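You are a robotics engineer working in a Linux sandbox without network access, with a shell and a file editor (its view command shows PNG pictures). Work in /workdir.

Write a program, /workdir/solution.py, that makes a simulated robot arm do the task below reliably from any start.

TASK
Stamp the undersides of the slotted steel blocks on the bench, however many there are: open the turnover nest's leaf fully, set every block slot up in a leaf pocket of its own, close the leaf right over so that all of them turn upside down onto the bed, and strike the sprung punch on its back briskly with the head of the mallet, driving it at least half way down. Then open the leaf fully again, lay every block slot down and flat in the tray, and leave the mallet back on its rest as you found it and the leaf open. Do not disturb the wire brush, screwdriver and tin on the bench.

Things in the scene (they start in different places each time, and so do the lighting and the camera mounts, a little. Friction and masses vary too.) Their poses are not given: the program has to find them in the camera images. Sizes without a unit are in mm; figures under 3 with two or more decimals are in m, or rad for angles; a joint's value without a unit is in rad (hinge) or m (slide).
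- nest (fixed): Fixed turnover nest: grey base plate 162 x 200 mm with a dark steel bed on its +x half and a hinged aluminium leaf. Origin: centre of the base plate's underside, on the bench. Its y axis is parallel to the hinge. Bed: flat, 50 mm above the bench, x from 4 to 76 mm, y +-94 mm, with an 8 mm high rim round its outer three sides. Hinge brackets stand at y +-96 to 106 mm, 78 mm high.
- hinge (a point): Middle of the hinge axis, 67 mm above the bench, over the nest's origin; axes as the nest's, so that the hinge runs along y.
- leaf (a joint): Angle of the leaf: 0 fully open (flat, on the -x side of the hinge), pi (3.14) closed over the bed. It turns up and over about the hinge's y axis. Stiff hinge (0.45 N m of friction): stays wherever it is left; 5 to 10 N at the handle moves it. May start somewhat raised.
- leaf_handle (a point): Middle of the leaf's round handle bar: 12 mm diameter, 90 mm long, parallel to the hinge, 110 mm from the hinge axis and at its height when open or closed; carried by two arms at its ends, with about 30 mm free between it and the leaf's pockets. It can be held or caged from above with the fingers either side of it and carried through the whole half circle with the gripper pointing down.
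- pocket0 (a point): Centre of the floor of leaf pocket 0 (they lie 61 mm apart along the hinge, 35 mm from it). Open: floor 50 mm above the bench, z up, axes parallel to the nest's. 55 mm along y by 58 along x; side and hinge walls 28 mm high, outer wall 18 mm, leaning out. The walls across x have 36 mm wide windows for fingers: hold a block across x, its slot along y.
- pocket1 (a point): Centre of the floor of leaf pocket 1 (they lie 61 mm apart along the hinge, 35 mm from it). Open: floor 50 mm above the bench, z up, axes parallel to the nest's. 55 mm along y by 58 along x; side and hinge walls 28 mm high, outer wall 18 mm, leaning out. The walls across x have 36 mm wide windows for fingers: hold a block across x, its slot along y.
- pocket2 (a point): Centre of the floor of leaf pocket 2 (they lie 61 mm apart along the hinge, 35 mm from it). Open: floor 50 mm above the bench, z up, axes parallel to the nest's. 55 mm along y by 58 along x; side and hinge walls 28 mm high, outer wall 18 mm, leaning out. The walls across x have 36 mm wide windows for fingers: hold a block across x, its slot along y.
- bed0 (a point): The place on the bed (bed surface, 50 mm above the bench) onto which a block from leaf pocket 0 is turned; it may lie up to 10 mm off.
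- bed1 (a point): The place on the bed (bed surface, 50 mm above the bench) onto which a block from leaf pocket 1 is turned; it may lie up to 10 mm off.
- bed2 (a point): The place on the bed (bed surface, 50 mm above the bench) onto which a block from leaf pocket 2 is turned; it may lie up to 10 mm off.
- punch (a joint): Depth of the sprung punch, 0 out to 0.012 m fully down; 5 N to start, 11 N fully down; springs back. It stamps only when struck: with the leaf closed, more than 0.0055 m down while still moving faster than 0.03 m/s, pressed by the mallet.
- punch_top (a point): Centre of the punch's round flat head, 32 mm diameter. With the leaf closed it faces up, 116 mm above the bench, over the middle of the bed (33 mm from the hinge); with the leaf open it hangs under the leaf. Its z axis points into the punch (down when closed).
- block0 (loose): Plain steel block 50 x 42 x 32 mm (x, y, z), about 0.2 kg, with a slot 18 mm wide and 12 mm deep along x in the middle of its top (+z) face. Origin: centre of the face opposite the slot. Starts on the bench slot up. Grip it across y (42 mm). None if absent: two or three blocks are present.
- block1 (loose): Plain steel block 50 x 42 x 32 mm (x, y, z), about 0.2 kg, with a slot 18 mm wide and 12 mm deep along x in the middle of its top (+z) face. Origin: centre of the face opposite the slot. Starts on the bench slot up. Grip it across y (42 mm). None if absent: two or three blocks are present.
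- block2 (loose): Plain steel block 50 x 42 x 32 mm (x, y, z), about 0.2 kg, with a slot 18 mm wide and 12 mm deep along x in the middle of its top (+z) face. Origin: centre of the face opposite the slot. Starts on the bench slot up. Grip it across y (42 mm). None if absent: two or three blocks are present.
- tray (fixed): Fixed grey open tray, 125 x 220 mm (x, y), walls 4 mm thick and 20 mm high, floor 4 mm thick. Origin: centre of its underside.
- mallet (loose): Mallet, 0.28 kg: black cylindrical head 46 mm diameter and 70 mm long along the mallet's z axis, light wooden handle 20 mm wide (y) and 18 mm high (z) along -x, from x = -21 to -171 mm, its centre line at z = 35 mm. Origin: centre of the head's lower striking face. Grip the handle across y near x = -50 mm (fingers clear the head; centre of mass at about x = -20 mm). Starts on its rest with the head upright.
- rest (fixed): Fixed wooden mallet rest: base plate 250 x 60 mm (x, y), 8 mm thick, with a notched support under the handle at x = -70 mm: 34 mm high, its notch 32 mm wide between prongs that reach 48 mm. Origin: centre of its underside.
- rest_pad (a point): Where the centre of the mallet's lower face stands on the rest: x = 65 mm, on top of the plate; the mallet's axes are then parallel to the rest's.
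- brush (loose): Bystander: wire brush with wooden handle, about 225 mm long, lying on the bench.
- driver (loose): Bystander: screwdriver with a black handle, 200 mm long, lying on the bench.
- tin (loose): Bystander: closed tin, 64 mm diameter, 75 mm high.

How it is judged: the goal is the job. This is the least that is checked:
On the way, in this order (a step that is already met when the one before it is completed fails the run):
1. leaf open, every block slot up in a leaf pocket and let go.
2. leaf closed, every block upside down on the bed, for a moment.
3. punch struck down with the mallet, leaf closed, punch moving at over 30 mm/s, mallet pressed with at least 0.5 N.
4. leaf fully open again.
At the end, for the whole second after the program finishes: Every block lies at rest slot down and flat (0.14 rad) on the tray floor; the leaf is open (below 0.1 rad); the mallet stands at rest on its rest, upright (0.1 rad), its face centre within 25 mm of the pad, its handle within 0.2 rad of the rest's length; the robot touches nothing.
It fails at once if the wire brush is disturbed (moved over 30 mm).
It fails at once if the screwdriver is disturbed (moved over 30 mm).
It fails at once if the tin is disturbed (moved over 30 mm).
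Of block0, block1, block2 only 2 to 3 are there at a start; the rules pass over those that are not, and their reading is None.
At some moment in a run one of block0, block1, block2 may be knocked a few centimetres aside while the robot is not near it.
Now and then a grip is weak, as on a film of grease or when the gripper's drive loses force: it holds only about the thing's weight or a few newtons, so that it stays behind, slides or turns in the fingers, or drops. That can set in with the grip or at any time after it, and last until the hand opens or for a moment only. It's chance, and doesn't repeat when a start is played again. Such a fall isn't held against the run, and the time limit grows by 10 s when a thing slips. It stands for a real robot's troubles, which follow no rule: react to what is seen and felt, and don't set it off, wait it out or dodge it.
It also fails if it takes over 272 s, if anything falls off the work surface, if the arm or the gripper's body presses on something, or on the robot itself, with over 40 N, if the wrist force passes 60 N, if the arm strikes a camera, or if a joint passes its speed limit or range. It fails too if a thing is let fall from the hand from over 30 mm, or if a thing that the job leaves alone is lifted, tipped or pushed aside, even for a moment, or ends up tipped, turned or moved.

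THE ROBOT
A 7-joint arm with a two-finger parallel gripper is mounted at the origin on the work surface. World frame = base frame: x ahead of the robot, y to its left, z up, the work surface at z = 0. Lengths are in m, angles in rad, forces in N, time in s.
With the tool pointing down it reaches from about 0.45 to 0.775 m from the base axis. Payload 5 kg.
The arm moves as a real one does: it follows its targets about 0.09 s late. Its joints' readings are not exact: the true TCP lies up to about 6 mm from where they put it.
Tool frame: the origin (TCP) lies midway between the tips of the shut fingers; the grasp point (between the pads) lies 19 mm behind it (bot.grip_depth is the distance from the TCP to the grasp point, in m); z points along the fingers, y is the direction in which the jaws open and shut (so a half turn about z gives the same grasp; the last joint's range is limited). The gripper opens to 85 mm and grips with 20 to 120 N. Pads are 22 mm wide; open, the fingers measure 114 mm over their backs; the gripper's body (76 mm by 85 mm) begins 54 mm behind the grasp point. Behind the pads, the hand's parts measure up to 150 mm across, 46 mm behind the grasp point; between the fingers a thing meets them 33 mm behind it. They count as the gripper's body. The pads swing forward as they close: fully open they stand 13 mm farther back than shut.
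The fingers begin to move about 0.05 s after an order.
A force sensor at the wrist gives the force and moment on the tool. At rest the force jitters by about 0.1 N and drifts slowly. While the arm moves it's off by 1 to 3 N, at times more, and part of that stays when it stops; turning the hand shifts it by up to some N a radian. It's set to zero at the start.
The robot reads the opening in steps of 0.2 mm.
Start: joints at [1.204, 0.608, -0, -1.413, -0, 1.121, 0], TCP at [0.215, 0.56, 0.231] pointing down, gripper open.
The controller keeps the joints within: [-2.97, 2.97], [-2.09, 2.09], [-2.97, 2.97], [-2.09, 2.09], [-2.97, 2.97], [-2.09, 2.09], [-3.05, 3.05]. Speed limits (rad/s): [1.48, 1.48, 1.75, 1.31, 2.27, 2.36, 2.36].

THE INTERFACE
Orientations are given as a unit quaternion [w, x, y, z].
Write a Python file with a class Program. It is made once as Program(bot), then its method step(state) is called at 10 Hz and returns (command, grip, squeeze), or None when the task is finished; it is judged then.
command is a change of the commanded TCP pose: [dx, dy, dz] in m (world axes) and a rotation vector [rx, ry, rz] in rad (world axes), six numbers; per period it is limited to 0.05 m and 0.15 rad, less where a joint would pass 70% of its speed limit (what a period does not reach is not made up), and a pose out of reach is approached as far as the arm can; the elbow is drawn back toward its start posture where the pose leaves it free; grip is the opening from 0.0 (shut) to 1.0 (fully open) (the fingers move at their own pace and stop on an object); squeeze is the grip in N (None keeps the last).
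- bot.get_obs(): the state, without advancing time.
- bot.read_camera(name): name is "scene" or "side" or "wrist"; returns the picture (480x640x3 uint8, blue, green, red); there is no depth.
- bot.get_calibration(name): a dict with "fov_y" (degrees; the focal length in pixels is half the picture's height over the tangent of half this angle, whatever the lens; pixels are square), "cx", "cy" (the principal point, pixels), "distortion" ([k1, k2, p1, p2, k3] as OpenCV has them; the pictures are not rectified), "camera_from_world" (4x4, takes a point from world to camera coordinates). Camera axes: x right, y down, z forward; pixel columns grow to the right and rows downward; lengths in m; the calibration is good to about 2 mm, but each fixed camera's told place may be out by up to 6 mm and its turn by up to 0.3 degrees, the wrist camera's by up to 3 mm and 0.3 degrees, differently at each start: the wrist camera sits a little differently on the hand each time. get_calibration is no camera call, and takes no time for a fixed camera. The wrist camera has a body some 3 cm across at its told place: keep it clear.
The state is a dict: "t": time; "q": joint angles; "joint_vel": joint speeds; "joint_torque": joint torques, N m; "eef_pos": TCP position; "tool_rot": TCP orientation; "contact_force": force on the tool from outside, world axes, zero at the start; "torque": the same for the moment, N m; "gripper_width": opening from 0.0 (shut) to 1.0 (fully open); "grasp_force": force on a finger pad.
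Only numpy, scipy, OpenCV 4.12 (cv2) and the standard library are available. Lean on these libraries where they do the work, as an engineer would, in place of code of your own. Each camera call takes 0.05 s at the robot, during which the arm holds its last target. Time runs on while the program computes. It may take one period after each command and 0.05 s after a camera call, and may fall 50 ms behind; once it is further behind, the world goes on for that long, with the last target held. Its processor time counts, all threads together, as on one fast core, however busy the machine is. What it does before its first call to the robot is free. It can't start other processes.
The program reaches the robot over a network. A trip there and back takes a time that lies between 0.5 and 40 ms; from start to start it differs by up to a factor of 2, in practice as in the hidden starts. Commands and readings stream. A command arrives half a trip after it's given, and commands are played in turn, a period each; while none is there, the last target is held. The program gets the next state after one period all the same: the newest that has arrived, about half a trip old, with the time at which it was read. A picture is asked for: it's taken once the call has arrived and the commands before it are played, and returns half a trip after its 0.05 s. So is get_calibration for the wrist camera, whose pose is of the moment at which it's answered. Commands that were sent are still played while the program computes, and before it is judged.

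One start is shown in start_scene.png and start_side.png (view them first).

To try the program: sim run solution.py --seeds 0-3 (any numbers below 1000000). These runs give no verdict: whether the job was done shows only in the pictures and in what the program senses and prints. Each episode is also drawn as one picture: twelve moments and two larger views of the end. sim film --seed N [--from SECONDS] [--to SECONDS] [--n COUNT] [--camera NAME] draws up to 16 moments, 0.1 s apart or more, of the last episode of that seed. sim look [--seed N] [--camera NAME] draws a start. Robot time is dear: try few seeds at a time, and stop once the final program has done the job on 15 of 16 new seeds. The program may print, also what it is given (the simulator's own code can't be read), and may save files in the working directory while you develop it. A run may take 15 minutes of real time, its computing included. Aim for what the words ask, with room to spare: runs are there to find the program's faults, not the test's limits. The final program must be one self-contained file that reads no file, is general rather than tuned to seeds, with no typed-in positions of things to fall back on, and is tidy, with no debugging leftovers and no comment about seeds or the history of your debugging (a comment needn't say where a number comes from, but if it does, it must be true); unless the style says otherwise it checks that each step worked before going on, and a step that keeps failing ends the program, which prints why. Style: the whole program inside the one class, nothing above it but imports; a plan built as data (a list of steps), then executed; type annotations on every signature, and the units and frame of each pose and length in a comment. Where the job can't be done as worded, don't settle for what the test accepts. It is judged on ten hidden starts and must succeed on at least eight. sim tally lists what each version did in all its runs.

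```bash
cd /workdir; ls -la; sim --help; nproc; python3 -c "import numpy, scipy, cv2; print(numpy.__version__, scipy.__version__, cv2.__version__)"
```

View /workdir/start_scene.png

View /workdir/start_side.png

```text
total 812
drwxr-xr-x  3 agent agent   4096 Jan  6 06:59 .
drwxr-xr-x 23 root  root    4096 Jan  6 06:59 ..
drwxr-xr-x  2 agent agent   4096 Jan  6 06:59 pics
-rw-r--r--  1 agent agent 390651 Jan  1  1970 start_scene.png
-rw-r--r--  1 agent agent 425557 Jan  1  1970 start_side.png
usage: sim [-h] {run,look,film,tally} ...

positional arguments:
  {run,look,film,tally}

options:
  -h, --help            show this help message and exit
4
2.3.5 1.16.1 4.12.0
```

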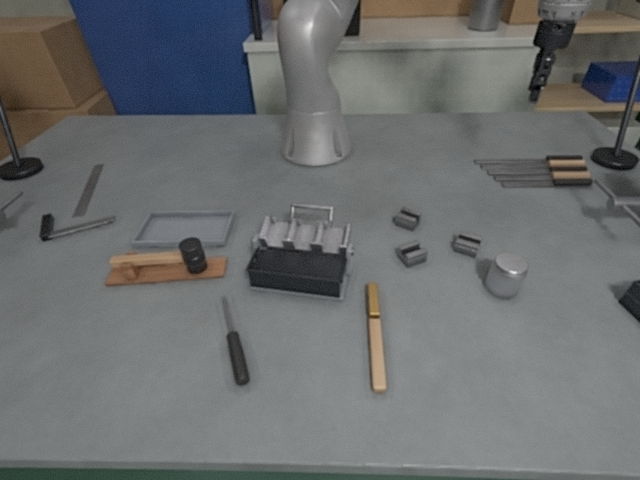

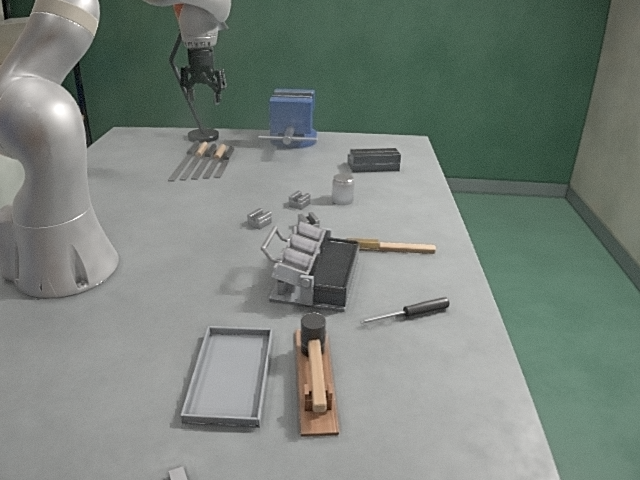

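```bash
cd /workdir; sim run --help; sim look --help; sim film --help; sim tally; ls pics; for s in 1 2 3 4 5 6; do sim look --seed $s; done; ls pics
```

```text
usage: sim run [-h] [--seeds SEEDS] [--film] program

positional arguments:
  program

options:
  -h, --help     show this help message and exit
  --seeds SEEDS
  --film
usage: sim look [-h] [--seed SEED] [--camera CAMERA]

options:
  -h, --help       show this help message and exit
  --seed SEED
  --camera CAMERA
usage: sim film [-h] [--seed SEED] [--from START] [--to STOP] [--n N]
                [--camera CAMERA]

options:
  -h, --help       show this help message and exit
  --seed SEED
  --from START
  --to STOP
  --n N
  --camera CAMERA
no runs yet
picture: /workdir/pics/look_1.png
picture: /workdir/pics/look_2.png
picture: /workdir/pics/look_3.png
picture: /workdir/pics/look_4.png
picture: /workdir/pics/look_5.png
picture: /workdir/pics/look_6.png
look_1.png
look_2.png
look_3.png
look_4.png
look_5.png
look_6.png
```

```bash
cd /workdir; python3 -c "
import cv2,numpy as np
ims=[cv2.imread(f'pics/look_{i}.png') for i in range(1,7)]
print(ims[0].shape)
"
```

View /workdir/pics/look_1.png

```text
(480, 640, 3)
```

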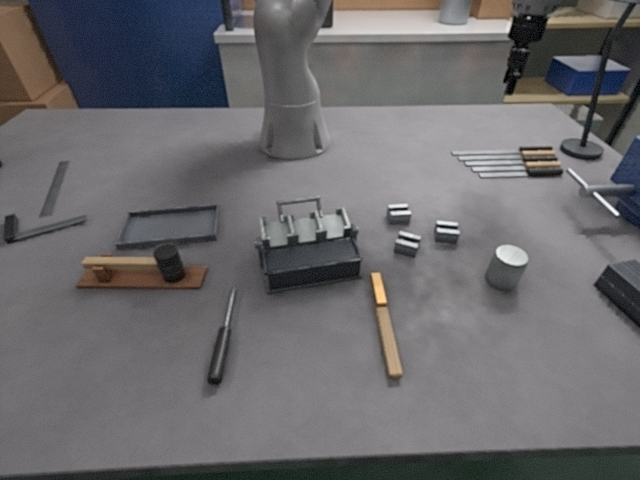

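```bash
cd /workdir; for s in 7 8 9 10 11 12; do sim look --seed $s; done; python3 -c "
import cv2,numpy as np
ims=[cv2.imread(f'pics/look_{i}.png')[100:420] for i in range(1,13)]
cv2.imwrite('pics/t.png',np.vstack([np.hstack(ims[i:i+3]) for i in range(0,12,3)]))
"; sim look --seed 1 --camera wrist;  sim look --seed 2 --camera side
```

View /workdir/pics/t.png

```text
picture: /workdir/pics/look_7.png
picture: /workdir/pics/look_8.png
picture: /workdir/pics/look_9.png
picture: /workdir/pics/look_10.png
picture: /workdir/pics/look_11.png
picture: /workdir/pics/look_12.png
picture: /workdir/pics/look_13.png
picture: /workdir/pics/look_14.png
```

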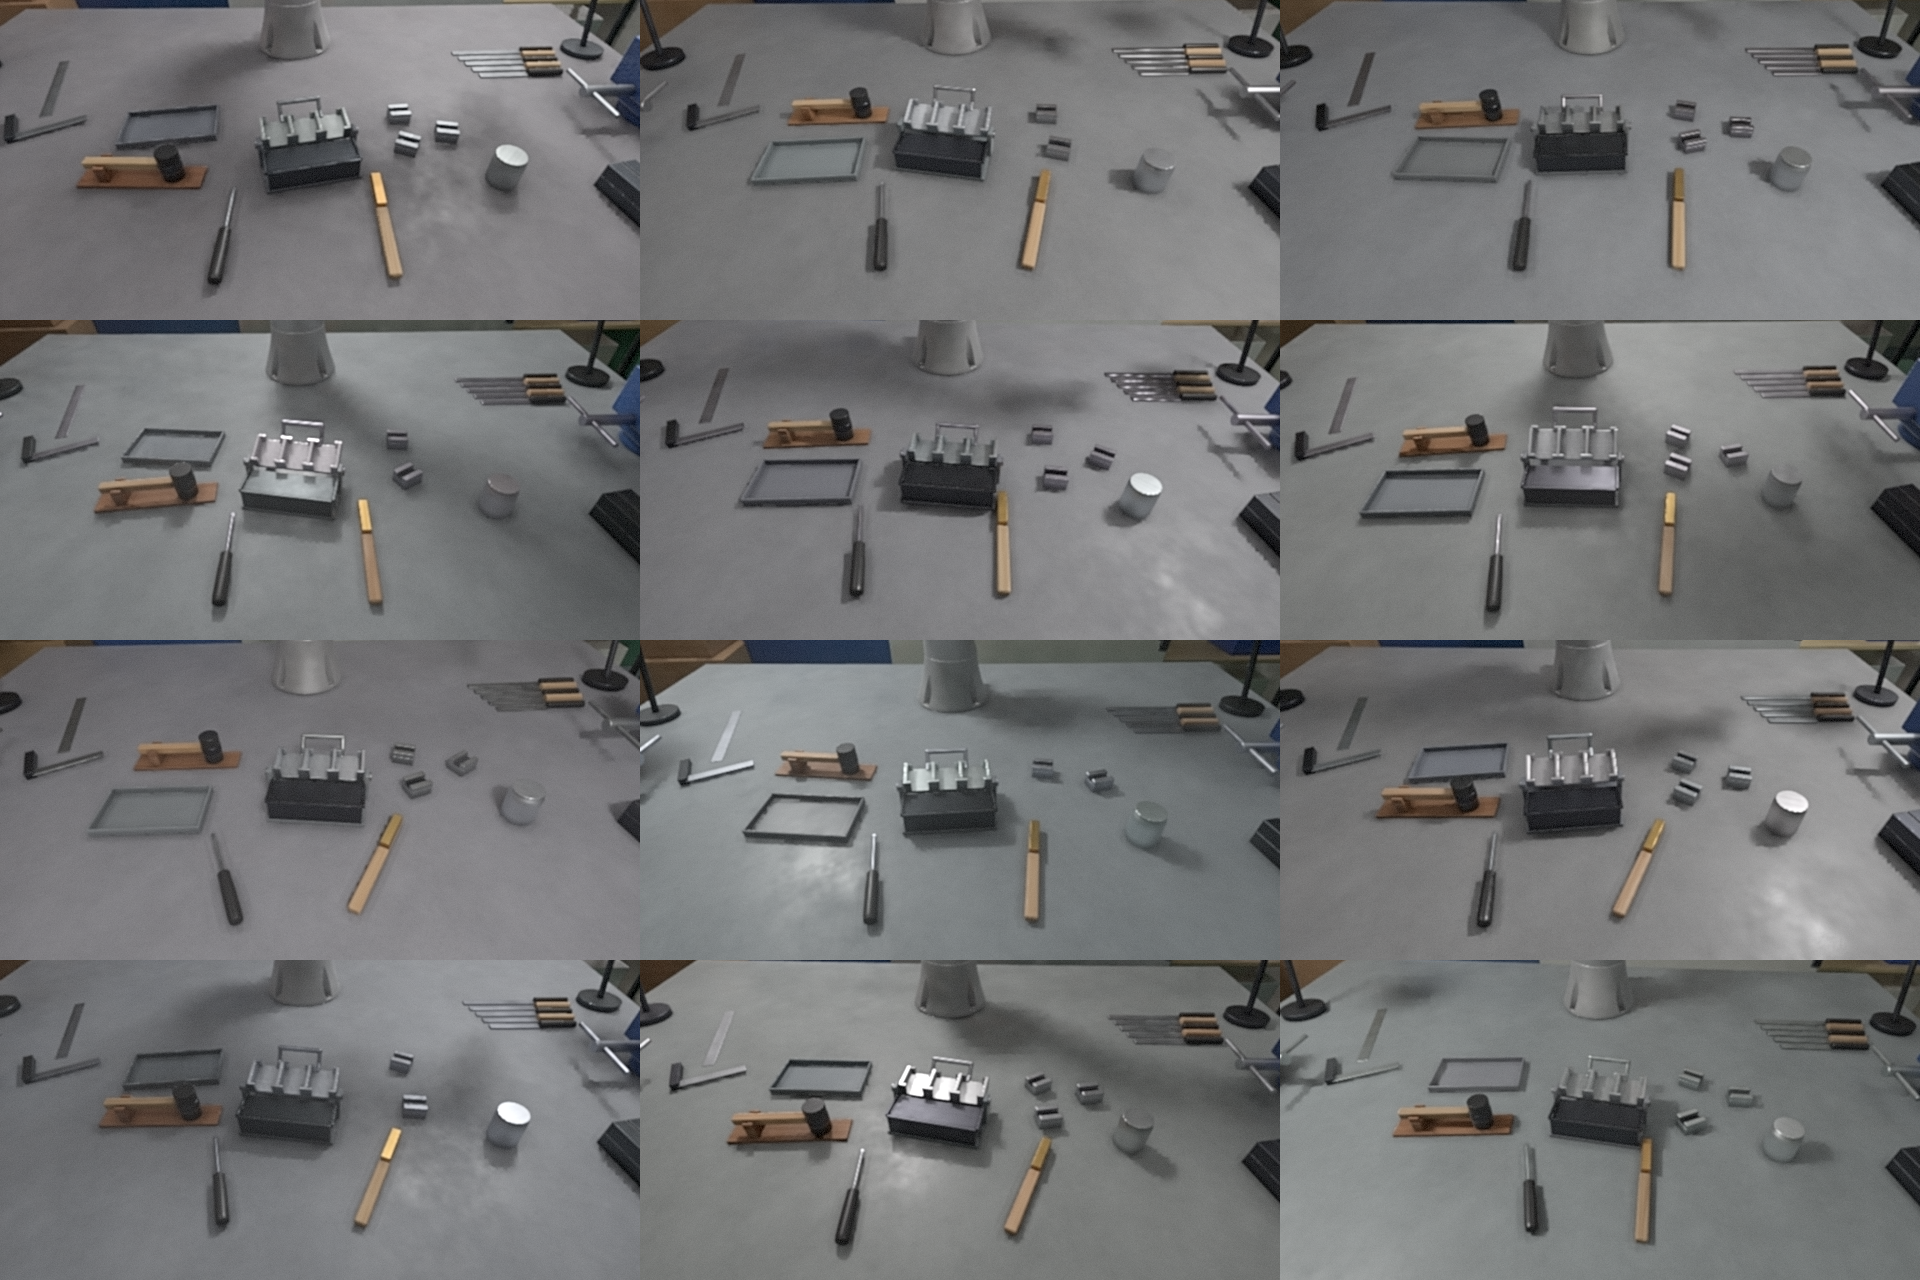

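```bash
cd /workdir; mkdir -p data; cat > probe0.py <<'E'
import numpy as np, cv2, pickle
class Program:
    def __init__(s,bot):
        s.bot=bot
        np.set_printoptions(precision=4,suppress=True)
        print(bot.get_obs(), bot.grip_depth, [a for a in dir(bot) if a[0]!='_'])
        for n in ['scene','side','wrist']:
            c=bot.get_calibration(n); print(n,c); print(np.linalg.inv(c['camera_from_world']))
    def step(s,st): return None
E
sim run probe0.py --seeds 1
```

View /workdir/pics/look_13.png

```text
seed 1: ran (1.31 s)
  peaks (forces smoothed over 0.04 s; joint_speed as a share of its limit): {'wrist_N': 0.03, 'joint_speed': 0.0}
  printed:
    {'t': 0.0, 'q': array([ 1.204 ,  0.6078,  0.    , -1.4132,  0.    ,  1.1206, -0.    ]), 'joint_vel': array([-0.0029, -0.0004,  0.0036,  0.0024,  0.0018,  0.0024,  0.0014]), 'joint_torque': array([ -0.0056, -58.5104,  -0.5003,  23.8545,  -0.6373,   0.0067,
             0.0062]), 'eef_pos': array([0.2152, 0.5601, 0.2313]), 'tool_rot': array([ 0.    ,  0.8242,  0.5663, -0.    ]), 'contact_force': array([0., 0., 0.]), 'torque': array([ 0.0066, -0.0152,  0.0045]), 'grasp_force': 0.0, 'gripper_width': 1.0009953161592504} 0.0187 ['PlanningError', 'get_calibration', 'get_obs', 'grip_depth', 'read_camera']
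    scene {'fov_y': 66.46263357937931, 'cx': 325.9663571230831, 'cy': 244.5765423084624, 'distortion': array([0.0191, 0.    , 0.    , 0.    , 0.    ]), 'camera_from_world': array([[ 0.0434,  0.999 ,  0.0079, -0.1076],
           [ 0.6616, -0.0228, -0.7495, -0.3512],
           [-0.7486,  0.0377, -0.662 ,  1.2453],
           [ 0.    ,  0.    ,  0.    ,  1.    ]])}
    [[ 0.0434  0.6616 -0.7486  1.1693]
     [ 0.999  -0.0228  0.0377  0.0525]
     [ 0.0079 -0.7495 -0.662   0.5619]
     [ 0.      0.      0.      1.    ]]
    side {'fov_y': 50.23435118471609, 'cx': 319.05276403784296, 'cy': 241.6261817758126, 'distortion': array([-0.1471,  0.    ,  0.    ,  0.    ,  0.    ]), 'camera_from_world': array([[ 0.9997,  0.0018, -0.0244, -0.6084],
           [-0.0204, -0.4927, -0.87  ,  0.1055],
           [-0.0136,  0.8702, -0.4925,  1.1249],
           [ 0.    ,  0.    ,  0.    ,  1.    ]])}
    [[ 0.9997 -0.0204 -0.0136  0.6256]
     [ 0.0018 -0.4927  0.8702 -0.9258]
     [-0.0244 -0.87   -0.4925  0.6309]
     [ 0.      0.      0.      1.    ]]
    wrist {'fov_y': 50.099838826010654, 'cx': 321.3642130349705, 'cy': 235.283291017261, 'distortion': array([-0.0609,  0.    ,  0.    ,  0.    ,  0.    ]), 'camera_from_world': array([[ 0.934 , -0.3573,  0.0006,  0.0004],
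           [-0.3414, -0.8921,  0.296 ,  0.5352],
           [-0.1052, -0.2767, -0.9552,  0.5577],
           [ 0.    ,  0.    ,  0.    ,  1.    ]])}
    [[ 0.934  -0.3414 -0.1052  0.241 ]
     [-0.3573 -0.8921 -0.2767  0.6319]
     [ 0.0006  0.296  -0.9552  0.3743]
     [ 0.      0.      0.      1.    ]]
1 run
```

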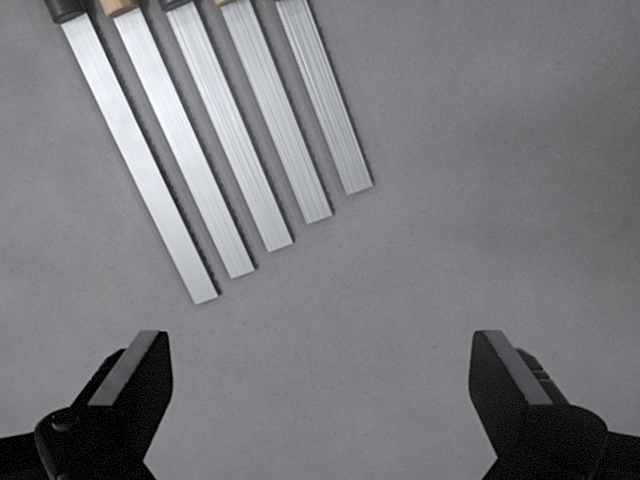

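```bash
cd /workdir; cat > probe1.py <<'E'
import numpy as np, cv2, pickle, time
from scipy.spatial.transform import Rotation as Ro
def down(yaw): return Ro.from_euler('z',yaw)*Ro.from_euler('x',np.pi)
class Program:
    def __init__(s,bot):
        s.bot=bot; s.st=bot.get_obs(); s.p=s.st['eef_pos'].copy(); s.R=Ro.from_quat(s.st['tool_rot'],scalar_first=True)
        s.g=s.run(); s.shots=[]; s.log=[]; s.grip=1.0
    def step(s,st):
        s.st=st; s.log.append((st,s.p.copy()))
        return next(s.g,None)
    def move(s,p,R,v=0.3):
        p0,R0=s.p.copy(),s.R; p=np.array(p); rv=(R*R0.inv()).as_rotvec()
        n=int(max(3,np.linalg.norm(p-p0)/v*15,np.linalg.norm(rv)/0.9*15))
        for i in range(1,n+1):
            u=i/n; u=u*u*(3-2*u)
            pn=p0+u*(p-p0); Rn=Ro.from_rotvec(rv*u)*R0
            c=np.r_[pn-s.p,(Rn*s.R.inv()).as_rotvec()]; s.p,s.R=pn,Rn
            yield c,s.grip,40
        for i in range(4): yield np.zeros(6),s.grip,40
    def shot(s,n):
        im=s.bot.read_camera(n); c=s.bot.get_calibration(n); s.shots.append((n,im,c,s.bot.get_obs()))
    def run(s):
        s.shot('scene'); s.shot('side'); s.shot('wrist')
        for p in [(.55,.3,.33),(.55,.05,.33),(.55,-.22,.33),(.5,-.25,.2),(.64,-.25,.2),(.56,0.0,.21),(.56,.22,.15)]:
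            yield from s.move(p,down(np.pi/2))
            print(round(s.st['t'],2),np.round(s.st['eef_pos']-s.p,4),np.round(s.st['contact_force'],2))
            s.shot('wrist')
        for g in (0.7,0.5,0.25,0):
            s.grip=g
            for i in range(5): yield np.zeros(6),s.grip,40
            s.shot('wrist')
        k=int(abs(s.shots[0][2]['cx'])*1000)%100000
        pickle.dump((s.shots,s.log),open(f'data/p1_{k}.pkl','wb')); print(k)
E
sim run probe1.py --seeds 1-2; ls data
```

```text
seed 1: ran (15.52 s)
  peaks (forces smoothed over 0.04 s; joint_speed as a share of its limit): {'wrist_N': 2.67, 'joint_speed': 0.7}
  printed:
    2.69 [ 0. -0. -0.] [ 0.06  0.84 -0.36]
    4.37 [ 0. -0. -0.] [ 0.25  0.49 -0.3 ]
    6.14 [ 0. -0. -0.] [-0.19  0.49 -0.05]
    7.32 [-0. -0. -0.] [ 0.3  -0.04  0.29]
    8.49 [-0.006  -0.0002  0.0001] [ 0.24  0.45 -0.09]
    10.27 [-0.006  -0.0002  0.0001] [ 0.5   0.15 -0.4 ]
    11.84 [-0.006  -0.0002  0.0001] [ 0.24 -0.03  0.01]
    25966
seed 2: ran (15.48 s)
  peaks (forces smoothed over 0.04 s; joint_speed as a share of its limit): {'wrist_N': 2.65, 'joint_speed': 0.7}
  printed:
    2.68 [ 0. -0. -0.] [-0.11  0.12 -0.17]
    4.36 [ 0. -0.  0.] [ 0.38 -0.23  0.24]
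    6.13 [ 0. -0. -0.] [-0.03  0.17  0.07]
    7.31 [ 0. -0. -0.] [-0.09  0.02  0.37]
    8.47 [-0.006  -0.0002  0.0001] [ 0.01 -0.12 -0.28]
    10.24 [-0.0059 -0.0002  0.0001] [ 0.18 -0.34 -0.05]
    11.82 [-0.006  -0.0002  0.0001] [ 0.13 -0.34 -0.16]
    25966
seed 1 drawn, picture: /workdir/pics/film_3_1.png
seed 2 drawn, picture: /workdir/pics/film_3_2.png
2 run
p1_25966.pkl
```

```bash
cd /workdir; mv data/p1_25966.pkl data/p1_s2.pkl; sed -i "s/k=int(abs(s.shots\[0\]\[2\]\['cx'\])\*1000)%100000/k=int(abs(s.shots[0][2]['camera_from_world'][0,3])*1e6)%100000/" probe1.py; python3 -c "
import pickle,cv2,numpy as np
from scipy.spatial.transform import Rotation as Ro
np.set_printoptions(precision=4,suppress=True)
sh,log=pickle.load(open('data/p1_s2.pkl','rb'))
for n,im,c,st in sh[2:]:
    T=np.eye(4);T[:3,:3]=Ro.from_quat(st['tool_rot'],scalar_first=True).as_matrix();T[:3,3]=st['eef_pos']
    M=np.linalg.inv(c['camera_from_world']@T); print(M[:3,3],Ro.from_matrix(M[:3,:3]).as_rotvec(),st['gripper_width'],st['q'])
ims=[s[1] for s in sh[3:]]
cv2.imwrite('pics/t.png',np.vstack([np.hstack(ims[i:i+3]) for i in (0,3,6)]))
for st,p in log[25:45]: print(round(st['t'],3),st['eef_pos'],p,st['contact_force'])
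"
```

View /workdir/pics/t.png

```text
[ 0.0763 -0.0016 -0.143 ] [-0.2365 -0.2351  1.5566] 1.0009953161592504 [ 1.204   0.6078  0.     -1.4132  0.      1.1206  0.    ]
[ 0.0763 -0.0016 -0.143 ] [-0.2365 -0.2351  1.5566] 1.0009953161592504 [ 0.5103  0.5921 -0.0186 -1.1778  0.0106  1.3718 -1.078 ]
[ 0.0763 -0.0016 -0.143 ] [-0.2365 -0.2351  1.5566] 1.0009953161592504 [ 0.138   0.4152 -0.0659 -1.4479  0.0277  1.2794 -1.5011]
[ 0.0763 -0.0016 -0.143 ] [-0.2365 -0.2351  1.5566] 1.0009953161592504 [-0.314   0.51   -0.1021 -1.3086  0.0513  1.3255 -1.9865]
[ 0.0763 -0.0016 -0.143 ] [-0.2365 -0.2351  1.5566] 1.0009953161592504 [-0.4112  0.5601 -0.0733 -1.5841  0.0463  0.9991 -2.0692]
[ 0.0763 -0.0016 -0.143 ] [-0.2365 -0.2351  1.5566] 1.0009953161592504 [-0.3533  0.8266 -0.0427 -1.1158  0.0336  1.1998 -1.9652]
[ 0.0763 -0.0016 -0.143 ] [-0.2365 -0.2351  1.5566] 1.0009953161592504 [ 0.0001  0.5363 -0.0005 -1.5919  0.0003  1.0135 -1.5713]
[ 0.0763 -0.0016 -0.143 ] [-0.2365 -0.2351  1.5566] 1.0009953161592504 [ 0.362   0.6991  0.0235 -1.4906 -0.0186  0.9521 -1.18  ]
[ 0.0763 -0.0016 -0.143 ] [-0.2365 -0.2351  1.5566] 0.7009367681498828 [ 0.3647  0.6991  0.0195 -1.4906 -0.0154  0.952  -1.1822]
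[ 0.0763 -0.0016 -0.143 ] [-0.2365 -0.2351  1.5566] 0.49929742388758774 [ 0.3669  0.6991  0.0162 -1.4906 -0.0128  0.952  -1.184 ]
[ 0.0763 -0.0016 -0.143 ] [-0.2364 -0.2351  1.5566] 0.24964871194379387 [ 0.3688  0.699   0.0134 -1.4906 -0.0106  0.952  -1.1856]
[ 0.0763 -0.0016 -0.143 ] [-0.2365 -0.2351  1.5566] 0.0 [ 0.3703  0.699   0.0111 -1.4906 -0.0088  0.952  -1.1869]
2.692 [0.55 0.3  0.33] [0.55 0.3  0.33] [ 0.0643  0.8439 -0.3555]
2.867 [0.55   0.2988 0.33  ] [0.55   0.2951 0.33  ] [ 0.0398  1.7322 -0.0002]
2.967 [0.5499 0.2922 0.3299] [0.55   0.2815 0.33  ] [-0.3484  2.0461  0.1015]
3.067 [0.55   0.2778 0.3299] [0.55   0.2609 0.33  ] [-0.4327  1.5572 -0.1612]
3.167 [0.5501 0.2566 0.33  ] [0.55   0.2352 0.33  ] [-0.0012  1.3868  0.1091]
3.267 [0.5502 0.2305 0.33  ] [0.55  0.206 0.33 ] [ 0.2144  1.315  -0.541 ]
3.367 [0.5503 0.2011 0.33  ] [0.55  0.175 0.33 ] [-0.4574  0.6394 -0.5004]
3.467 [0.5504 0.1704 0.3301] [0.55  0.144 0.33 ] [0.4267 0.5633 0.1509]
3.567 [0.5503 0.1398 0.3301] [0.55   0.1148 0.33  ] [-0.5604 -0.18   -1.3001]
3.667 [0.5503 0.1113 0.33  ] [0.55   0.0891 0.33  ] [-0.2556  0.0741 -0.633 ]
3.767 [0.5502 0.0865 0.33  ] [0.55   0.0685 0.33  ] [ 0.3569  0.1609 -0.5708]
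3.867 [0.5502 0.0672 0.3301] [0.55   0.0549 0.33  ] [-0.0772 -0.6363 -0.5585]
3.967 [0.5501 0.055  0.33  ] [0.55 0.05 0.33] [ 0.0821 -0.9967 -0.9796]
4.067 [0.55   0.0505 0.33  ] [0.55 0.05 0.33] [ 0.5559  0.0023 -0.0845]
4.167 [0.55 0.05 0.33] [0.55 0.05 0.33] [ 0.0469  0.605  -0.4967]
4.267 [0.55 0.05 0.33] [0.55 0.05 0.33] [ 0.1973  0.6065 -0.3184]
4.367 [0.55 0.05 0.33] [0.55 0.05 0.33] [ 0.248   0.4926 -0.2968]
4.542 [0.55   0.0489 0.33  ] [0.55   0.0455 0.33  ] [ 0.2656  1.3506 -0.1752]
4.642 [0.55   0.0428 0.33  ] [0.55   0.0328 0.33  ] [0.8589 1.6319 0.3368]
4.742 [0.5501 0.0293 0.33  ] [0.55   0.0135 0.33  ] [1.1537 1.622  0.0541]
```

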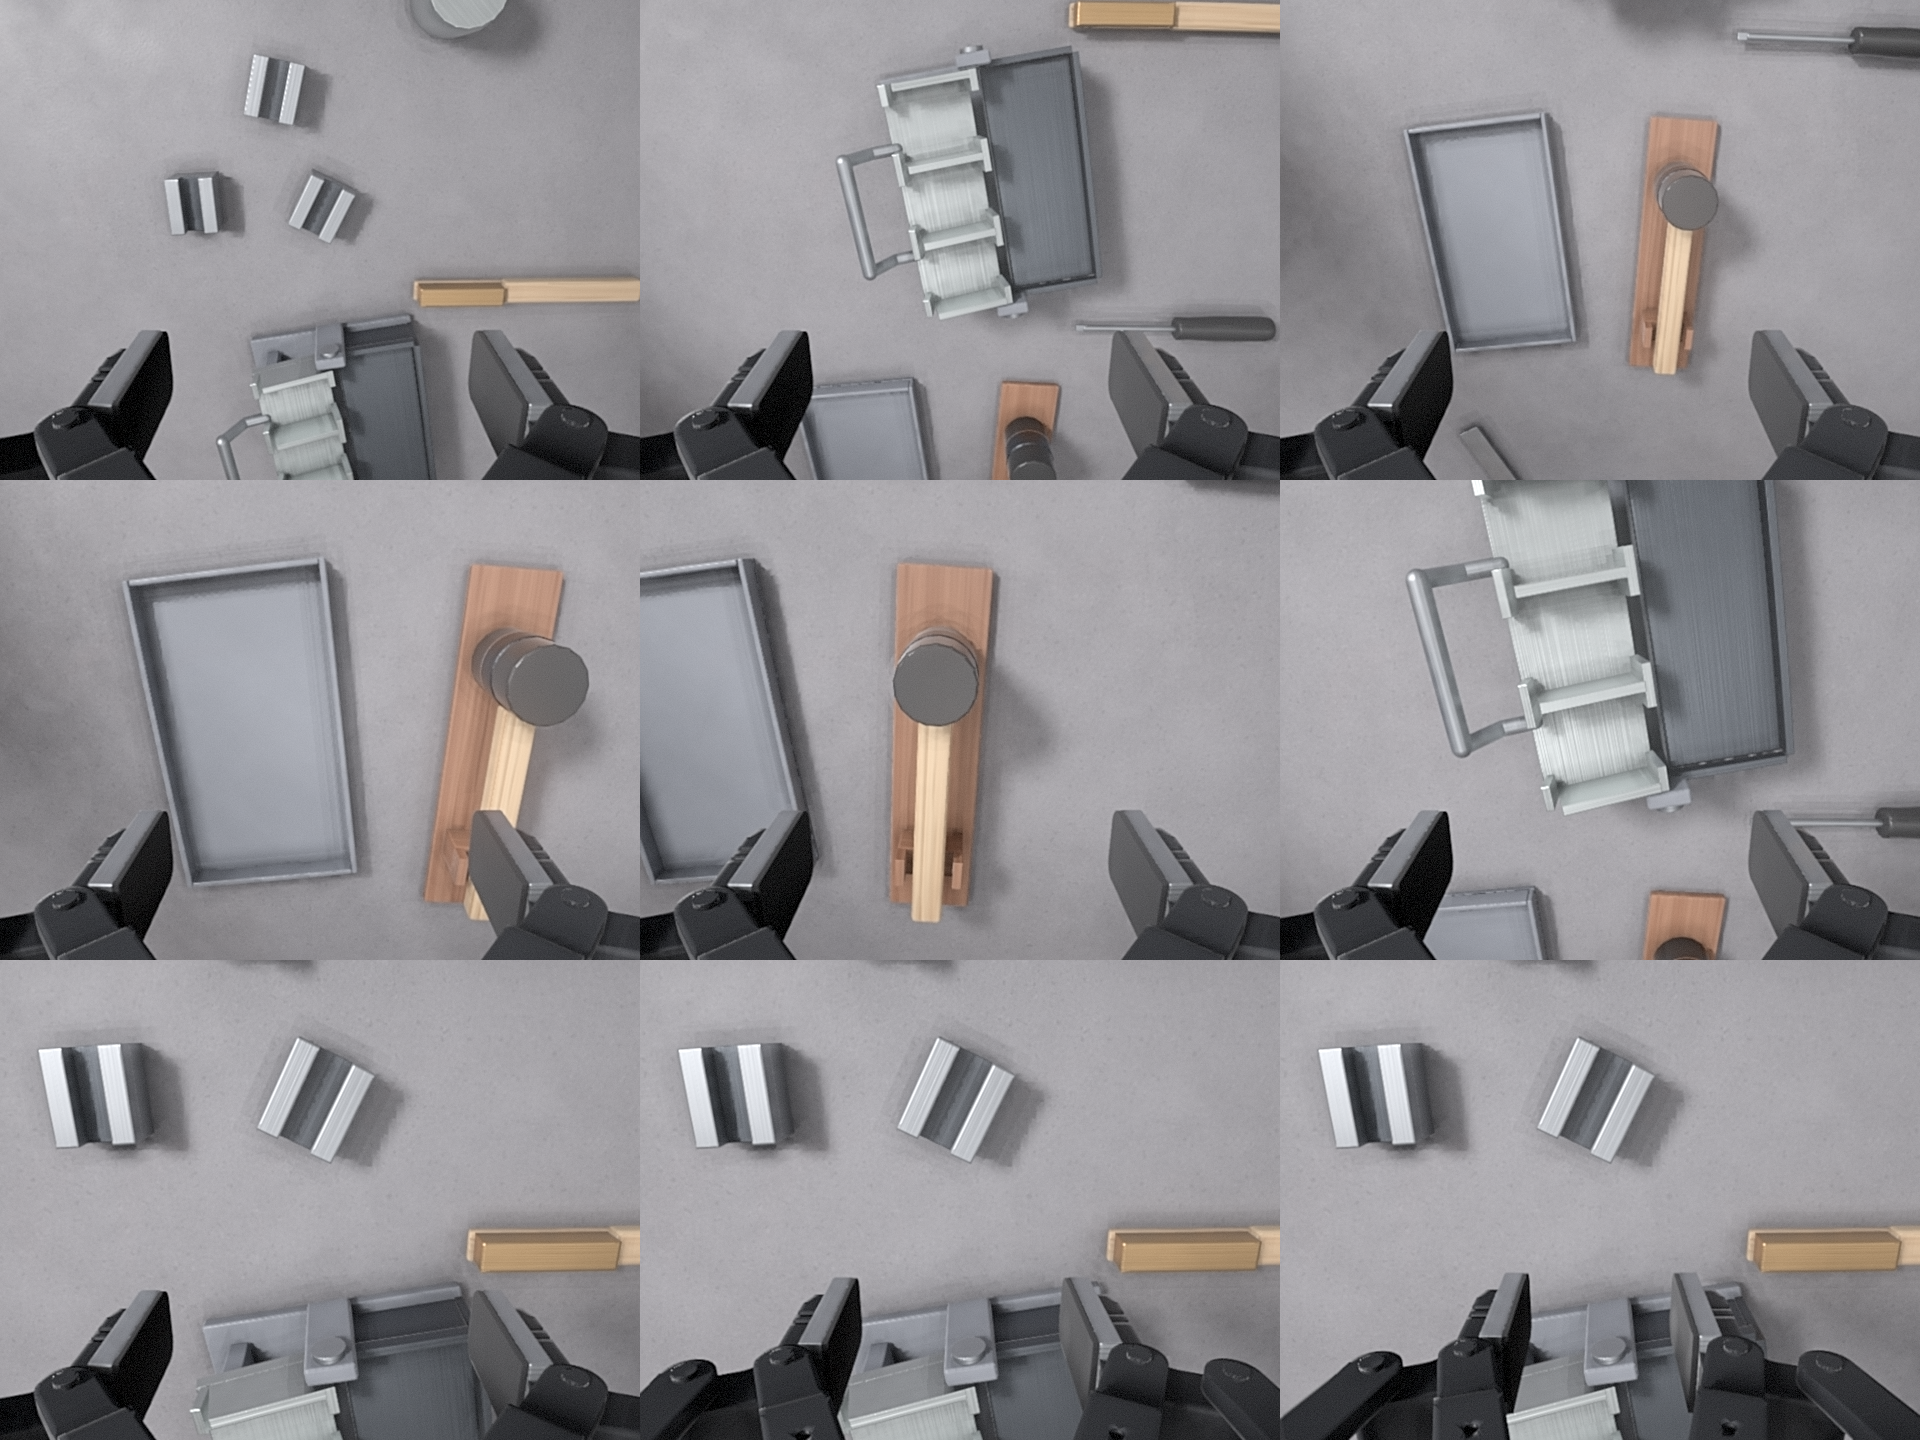

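```bash
cd /workdir; python3 -c "
import pickle,cv2,numpy as np
sh,log=pickle.load(open('data/p1_s2.pkl','rb'))
a=cv2.resize(sh[8][1][0:360,100:560],None,fx=3,fy=3,interpolation=cv2.INTER_CUBIC)
cv2.imwrite('pics/t.png',a)
a=cv2.resize(sh[4][1][30:340,170:490],None,fx=3,fy=3,interpolation=cv2.INTER_CUBIC)
b=cv2.resize(sh[1][1][190:345,230:390],None,fx=6,fy=6,interpolation=cv2.INTER_CUBIC)
cv2.imwrite('pics/t2.png',np.hstack([a,b]))
"
```

View /workdir/pics/t.png

View /workdir/pics/t2.png

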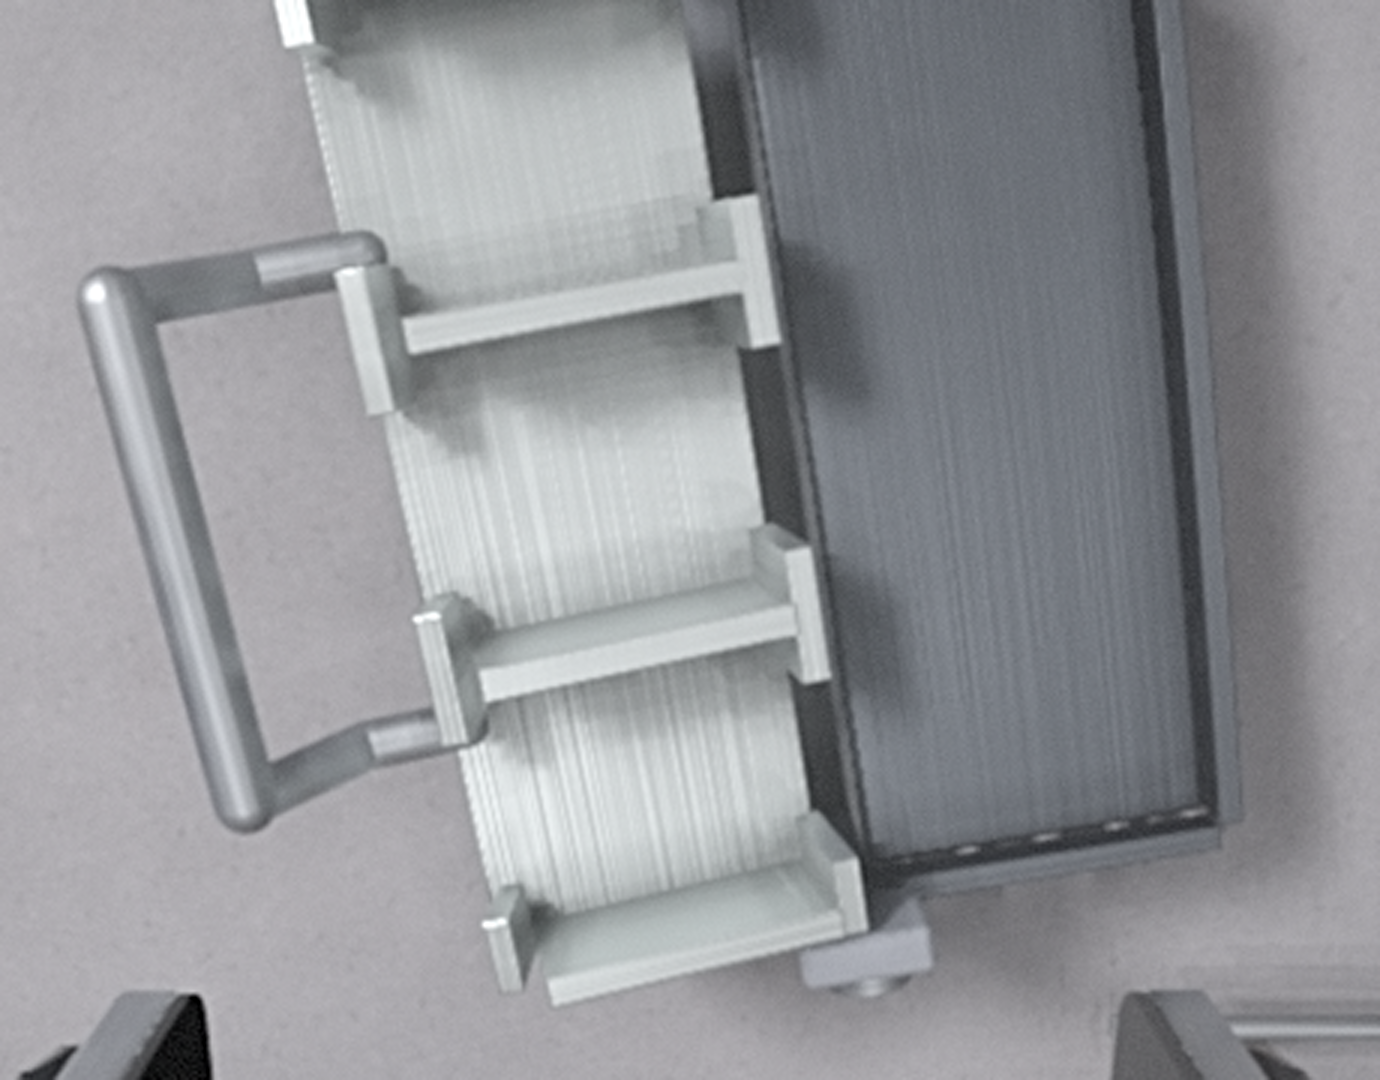

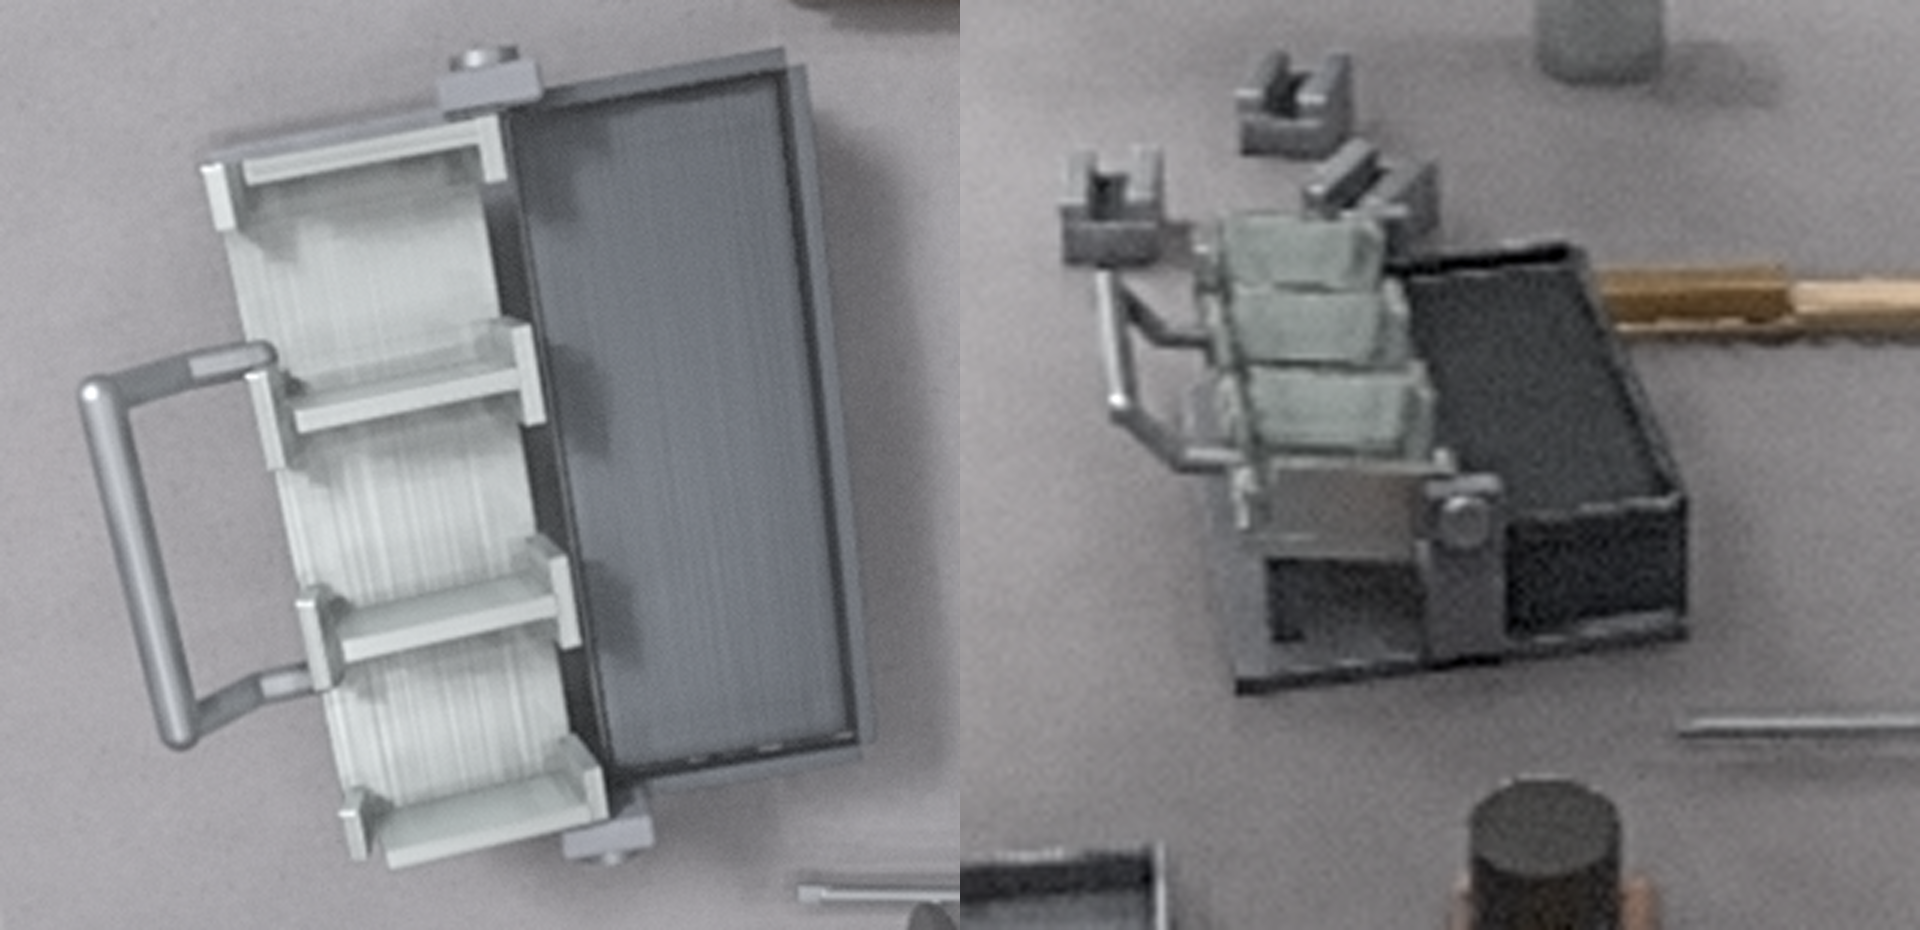

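```bash
cd /workdir; python3 - <<'E'
import re
s=open('probe1.py').read()
s=s.replace("[(.55,.3,.33),(.55,.05,.33),(.55,-.22,.33),(.5,-.25,.2),(.64,-.25,.2),(.56,0.0,.21),(.56,.22,.15)]","[(.57,.34,.35),(.57,.13,.35),(.57,-.08,.35),(.57,-.29,.35)]").replace("for g in (0.7,0.5,0.25,0):","for g in ():").replace("print(round","0 and print(round").replace("p1_","p2_")
open('probe2.py','w').write(s)
E
sim run probe2.py --seeds 4,7,8,11,12 | grep -v peaks
cat > tri.py <<'E'
import pickle,cv2,numpy as np
np.set_printoptions(precision=1,suppress=True)
sh,log=pickle.load(open('data/p1_s2.pkl','rb'))
def ray(i,u,v):
    c=sh[i][2]; f=240/np.tan(np.radians(c['fov_y']/2)); K=np.array([[f,0,c['cx']],[0,f,c['cy']],[0,0,1]])
    x=cv2.undistortPoints(np.array([[[u,v]]],float),K,c['distortion'])[0,0]
    W=np.linalg.inv(c['camera_from_world']); d=W[:3,:3]@np.r_[x,1]; return W[:3,3],d/np.linalg.norm(d)
def atz(i,u,v,z):
    o,d=ray(i,u,v); return o+d*(z-o[2])/d[2]
A=lambda u,v,z: atz(4,170+(u+.5)/3-.5,30+(v+.5)/3-.5,z)
B=lambda u,v,z: atz(8,100+(u+.5)/3-.5,(v+.5)/3-.5,z)
b1=[A(*p,.078) for p in [(441,80),(538,60),(543,94),(445,114)]]
b2=[A(*p,.078) for p in [(563,832),(650,815),(654,842),(567,859)]]
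c1,c2=np.mean(b1,0),np.mean(b2,0); o=(c1+c2)/2; ey=(c1-c2)/np.linalg.norm(c1-c2); ex=np.array([ey[1],-ey[0],0]); o[2]=0
print(o*1e3,np.arctan2(ex[1],ex[0]),np.linalg.norm(c1-c2))
L=lambda p: np.array([(p-o)@ex,(p-o)@ey,p[2]])*1e3
for p in b1+b2: print(L(p))
print('rim')
for p in [(783,48),(805,66),(787,70),(875,740),(860,756),(858,742),(775,82),(843,734),(512,115),(610,770)]: print(p,L(A(*p,.058)),L(A(*p,.05)))
print('leaf')
for p in [(243,166),(247,185),(478,122),(498,118),(505,178),(488,182),(294,408),(299,430),(511,325),(529,321),(545,421),(528,424),(339,640),(343,661),(386,852),(390,868),(605,815),(203,168),(220,165),(216,232),(249,375),(270,468),(93,395),(180,738),(480,190),(520,430),(280,480)]: print(p,L(A(*p,.078)),L(A(*p,.068)),L(A(*p,.05)))
E
python3 tri.py
```

```text
seed 4: ran (8.49 s)
  printed:
    89482
seed 7: ran (8.48 s)
  printed:
    68646
seed 8: ran (8.52 s)
  printed:
    49496
seed 11: ran (8.48 s)
  printed:
    50916
seed 12: ran (8.47 s)
  printed:
    27778
seed 4 drawn, picture: /workdir/pics/film_8_4.png
seed 7 drawn, picture: /workdir/pics/film_8_7.png
seed 8 drawn, picture: /workdir/pics/film_8_8.png
seed 11 drawn, picture: /workdir/pics/film_8_11.png
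seed 12 drawn, picture: /workdir/pics/film_8_12.png
5 run
[574.8  39.3   0. ] 0.1706445799556501 0.2032303890031121
[-11.9 105.3  78. ]
[ 12.1 106.   78. ]
[12.1 97.9 78. ]
[-12.3  97.3  78. ]
[-12.4 -97.9  78. ]
[ 12.4 -96.9  78. ]
[  12.5 -105.3   78. ]
[ -12.5 -106.4   78. ]
rim
(783, 48) [75.6 99.5 58. ] [77.3 99.6 50. ]
(805, 66) [80.7 94.2 58. ] [82.5 94.2 50. ]
(787, 70) [76.  93.9 58. ] [77.7 94.  50. ]
(875, 740) [ 81.4 -94.   58. ] [ 83.1 -97.6  50. ]
(860, 756) [ 76.6 -98.3  58. ] [  78.3 -101.9   50. ]
(858, 742) [ 76.4 -93.8  58. ] [ 78.1 -97.3  50. ]
(775, 82) [72.6 91.5 58. ] [74.2 91.5 50. ]
(843, 734) [ 72.3 -90.5  58. ] [ 73.9 -94.   50. ]
(512, 115) [ 4.6 94.5 58. ] [ 4.9 94.6 50. ]
(610, 770) [  4.  -90.2  58. ] [  4.3 -93.6  50. ]
leaf
(243, 166) [-63.7  93.6  78. ] [-65.   93.7  68. ] [-67.4  93.9  50. ]
(247, 185) [-63.6  89.   78. ] [-65.   88.9  68. ] [-67.4  88.9  50. ]
(478, 122) [-4.7 94.1 78. ] [-4.5 94.1 68. ] [-4.2 94.3 50. ]
(498, 118) [ 0.3 94.2 78. ] [ 0.6 94.3 68. ] [ 1.2 94.4 50. ]
(505, 178) [-0.3 79.7 78. ] [ 0.  79.5 68. ] [ 0.5 79.  50. ]
(488, 182) [-4.6 79.5 78. ] [-4.4 79.2 68. ] [-4.1 78.7 50. ]
(294, 408) [-63.1  32.2  78. ] [-64.4  30.8  68. ] [-66.8  28.1  50. ]
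(299, 430) [-62.9  26.4  78. ] [-64.2  24.8  68. ] [-66.6  21.8  50. ]
(511, 325) [-4.5 43.7 78. ] [-4.4 42.6 68. ] [-4.1 40.4 50. ]
(529, 321) [ 0.1 44.  78. ] [ 0.4 42.8 68. ] [ 0.9 40.7 50. ]
(545, 421) [ 0.2 17.9 78. ] [ 0.5 16.1 68. ] [ 1.  12.8 50. ]
(528, 424) [-4.2 17.9 78. ] [-4.1 16.1 68. ] [-3.7 12.8 50. ]
(339, 640) [-63.6 -31.6  78. ] [-64.9 -34.6  68. ] [-67.3 -40.2  50. ]
(343, 661) [-63.7 -37.6  78. ] [-65.  -40.8  68. ] [-67.4 -46.7  50. ]
(386, 852) [-62.5 -95.6  78. ] [ -63.8 -100.3   68. ] [ -66.2 -108.8   50. ]
(390, 868) [ -62.3 -100.7   78. ] [ -63.6 -105.5   68. ] [ -65.9 -114.2   50. ]
(605, 815) [ -0.  -94.7  78. ] [  0.3 -99.4  68. ] [   0.8 -107.8   50. ]
(203, 168) [-73.6  94.9  78. ] [-75.1  95.   68. ] [-78.   95.2  50. ]
(220, 165) [-69.3  94.9  78. ] [-70.7  95.   68. ] [-73.4  95.2  50. ]
(216, 232) [-73.6  79.1  78. ] [-75.2  78.8  68. ] [-78.   78.3  50. ]
(249, 375) [-72.8  42.6  78. ] [-74.4  41.4  68. ] [-77.2  39.2  50. ]
(270, 468) [-72.4  17.8  78. ] [-73.9  16.   68. ] [-76.7  12.7  50. ]
(93, 395) [-113.6   44.4   78. ] [-116.2   43.3   68. ] [-120.9   41.2   50. ]
(180, 738) [-112.3  -52.1   78. ] [-114.8  -55.7   68. ] [-119.4  -62.2   50. ]
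(480, 190) [-6.8 77.9 78. ] [-6.7 77.6 68. ] [-6.5 77.1 50. ]
(520, 430) [-6.5 16.7 78. ] [-6.4 14.8 68. ] [-6.2 11.5 50. ]
(280, 480) [-70.4  14.3  78. ] [-71.9  12.3  68. ] [-74.6   8.9  50. ]
```

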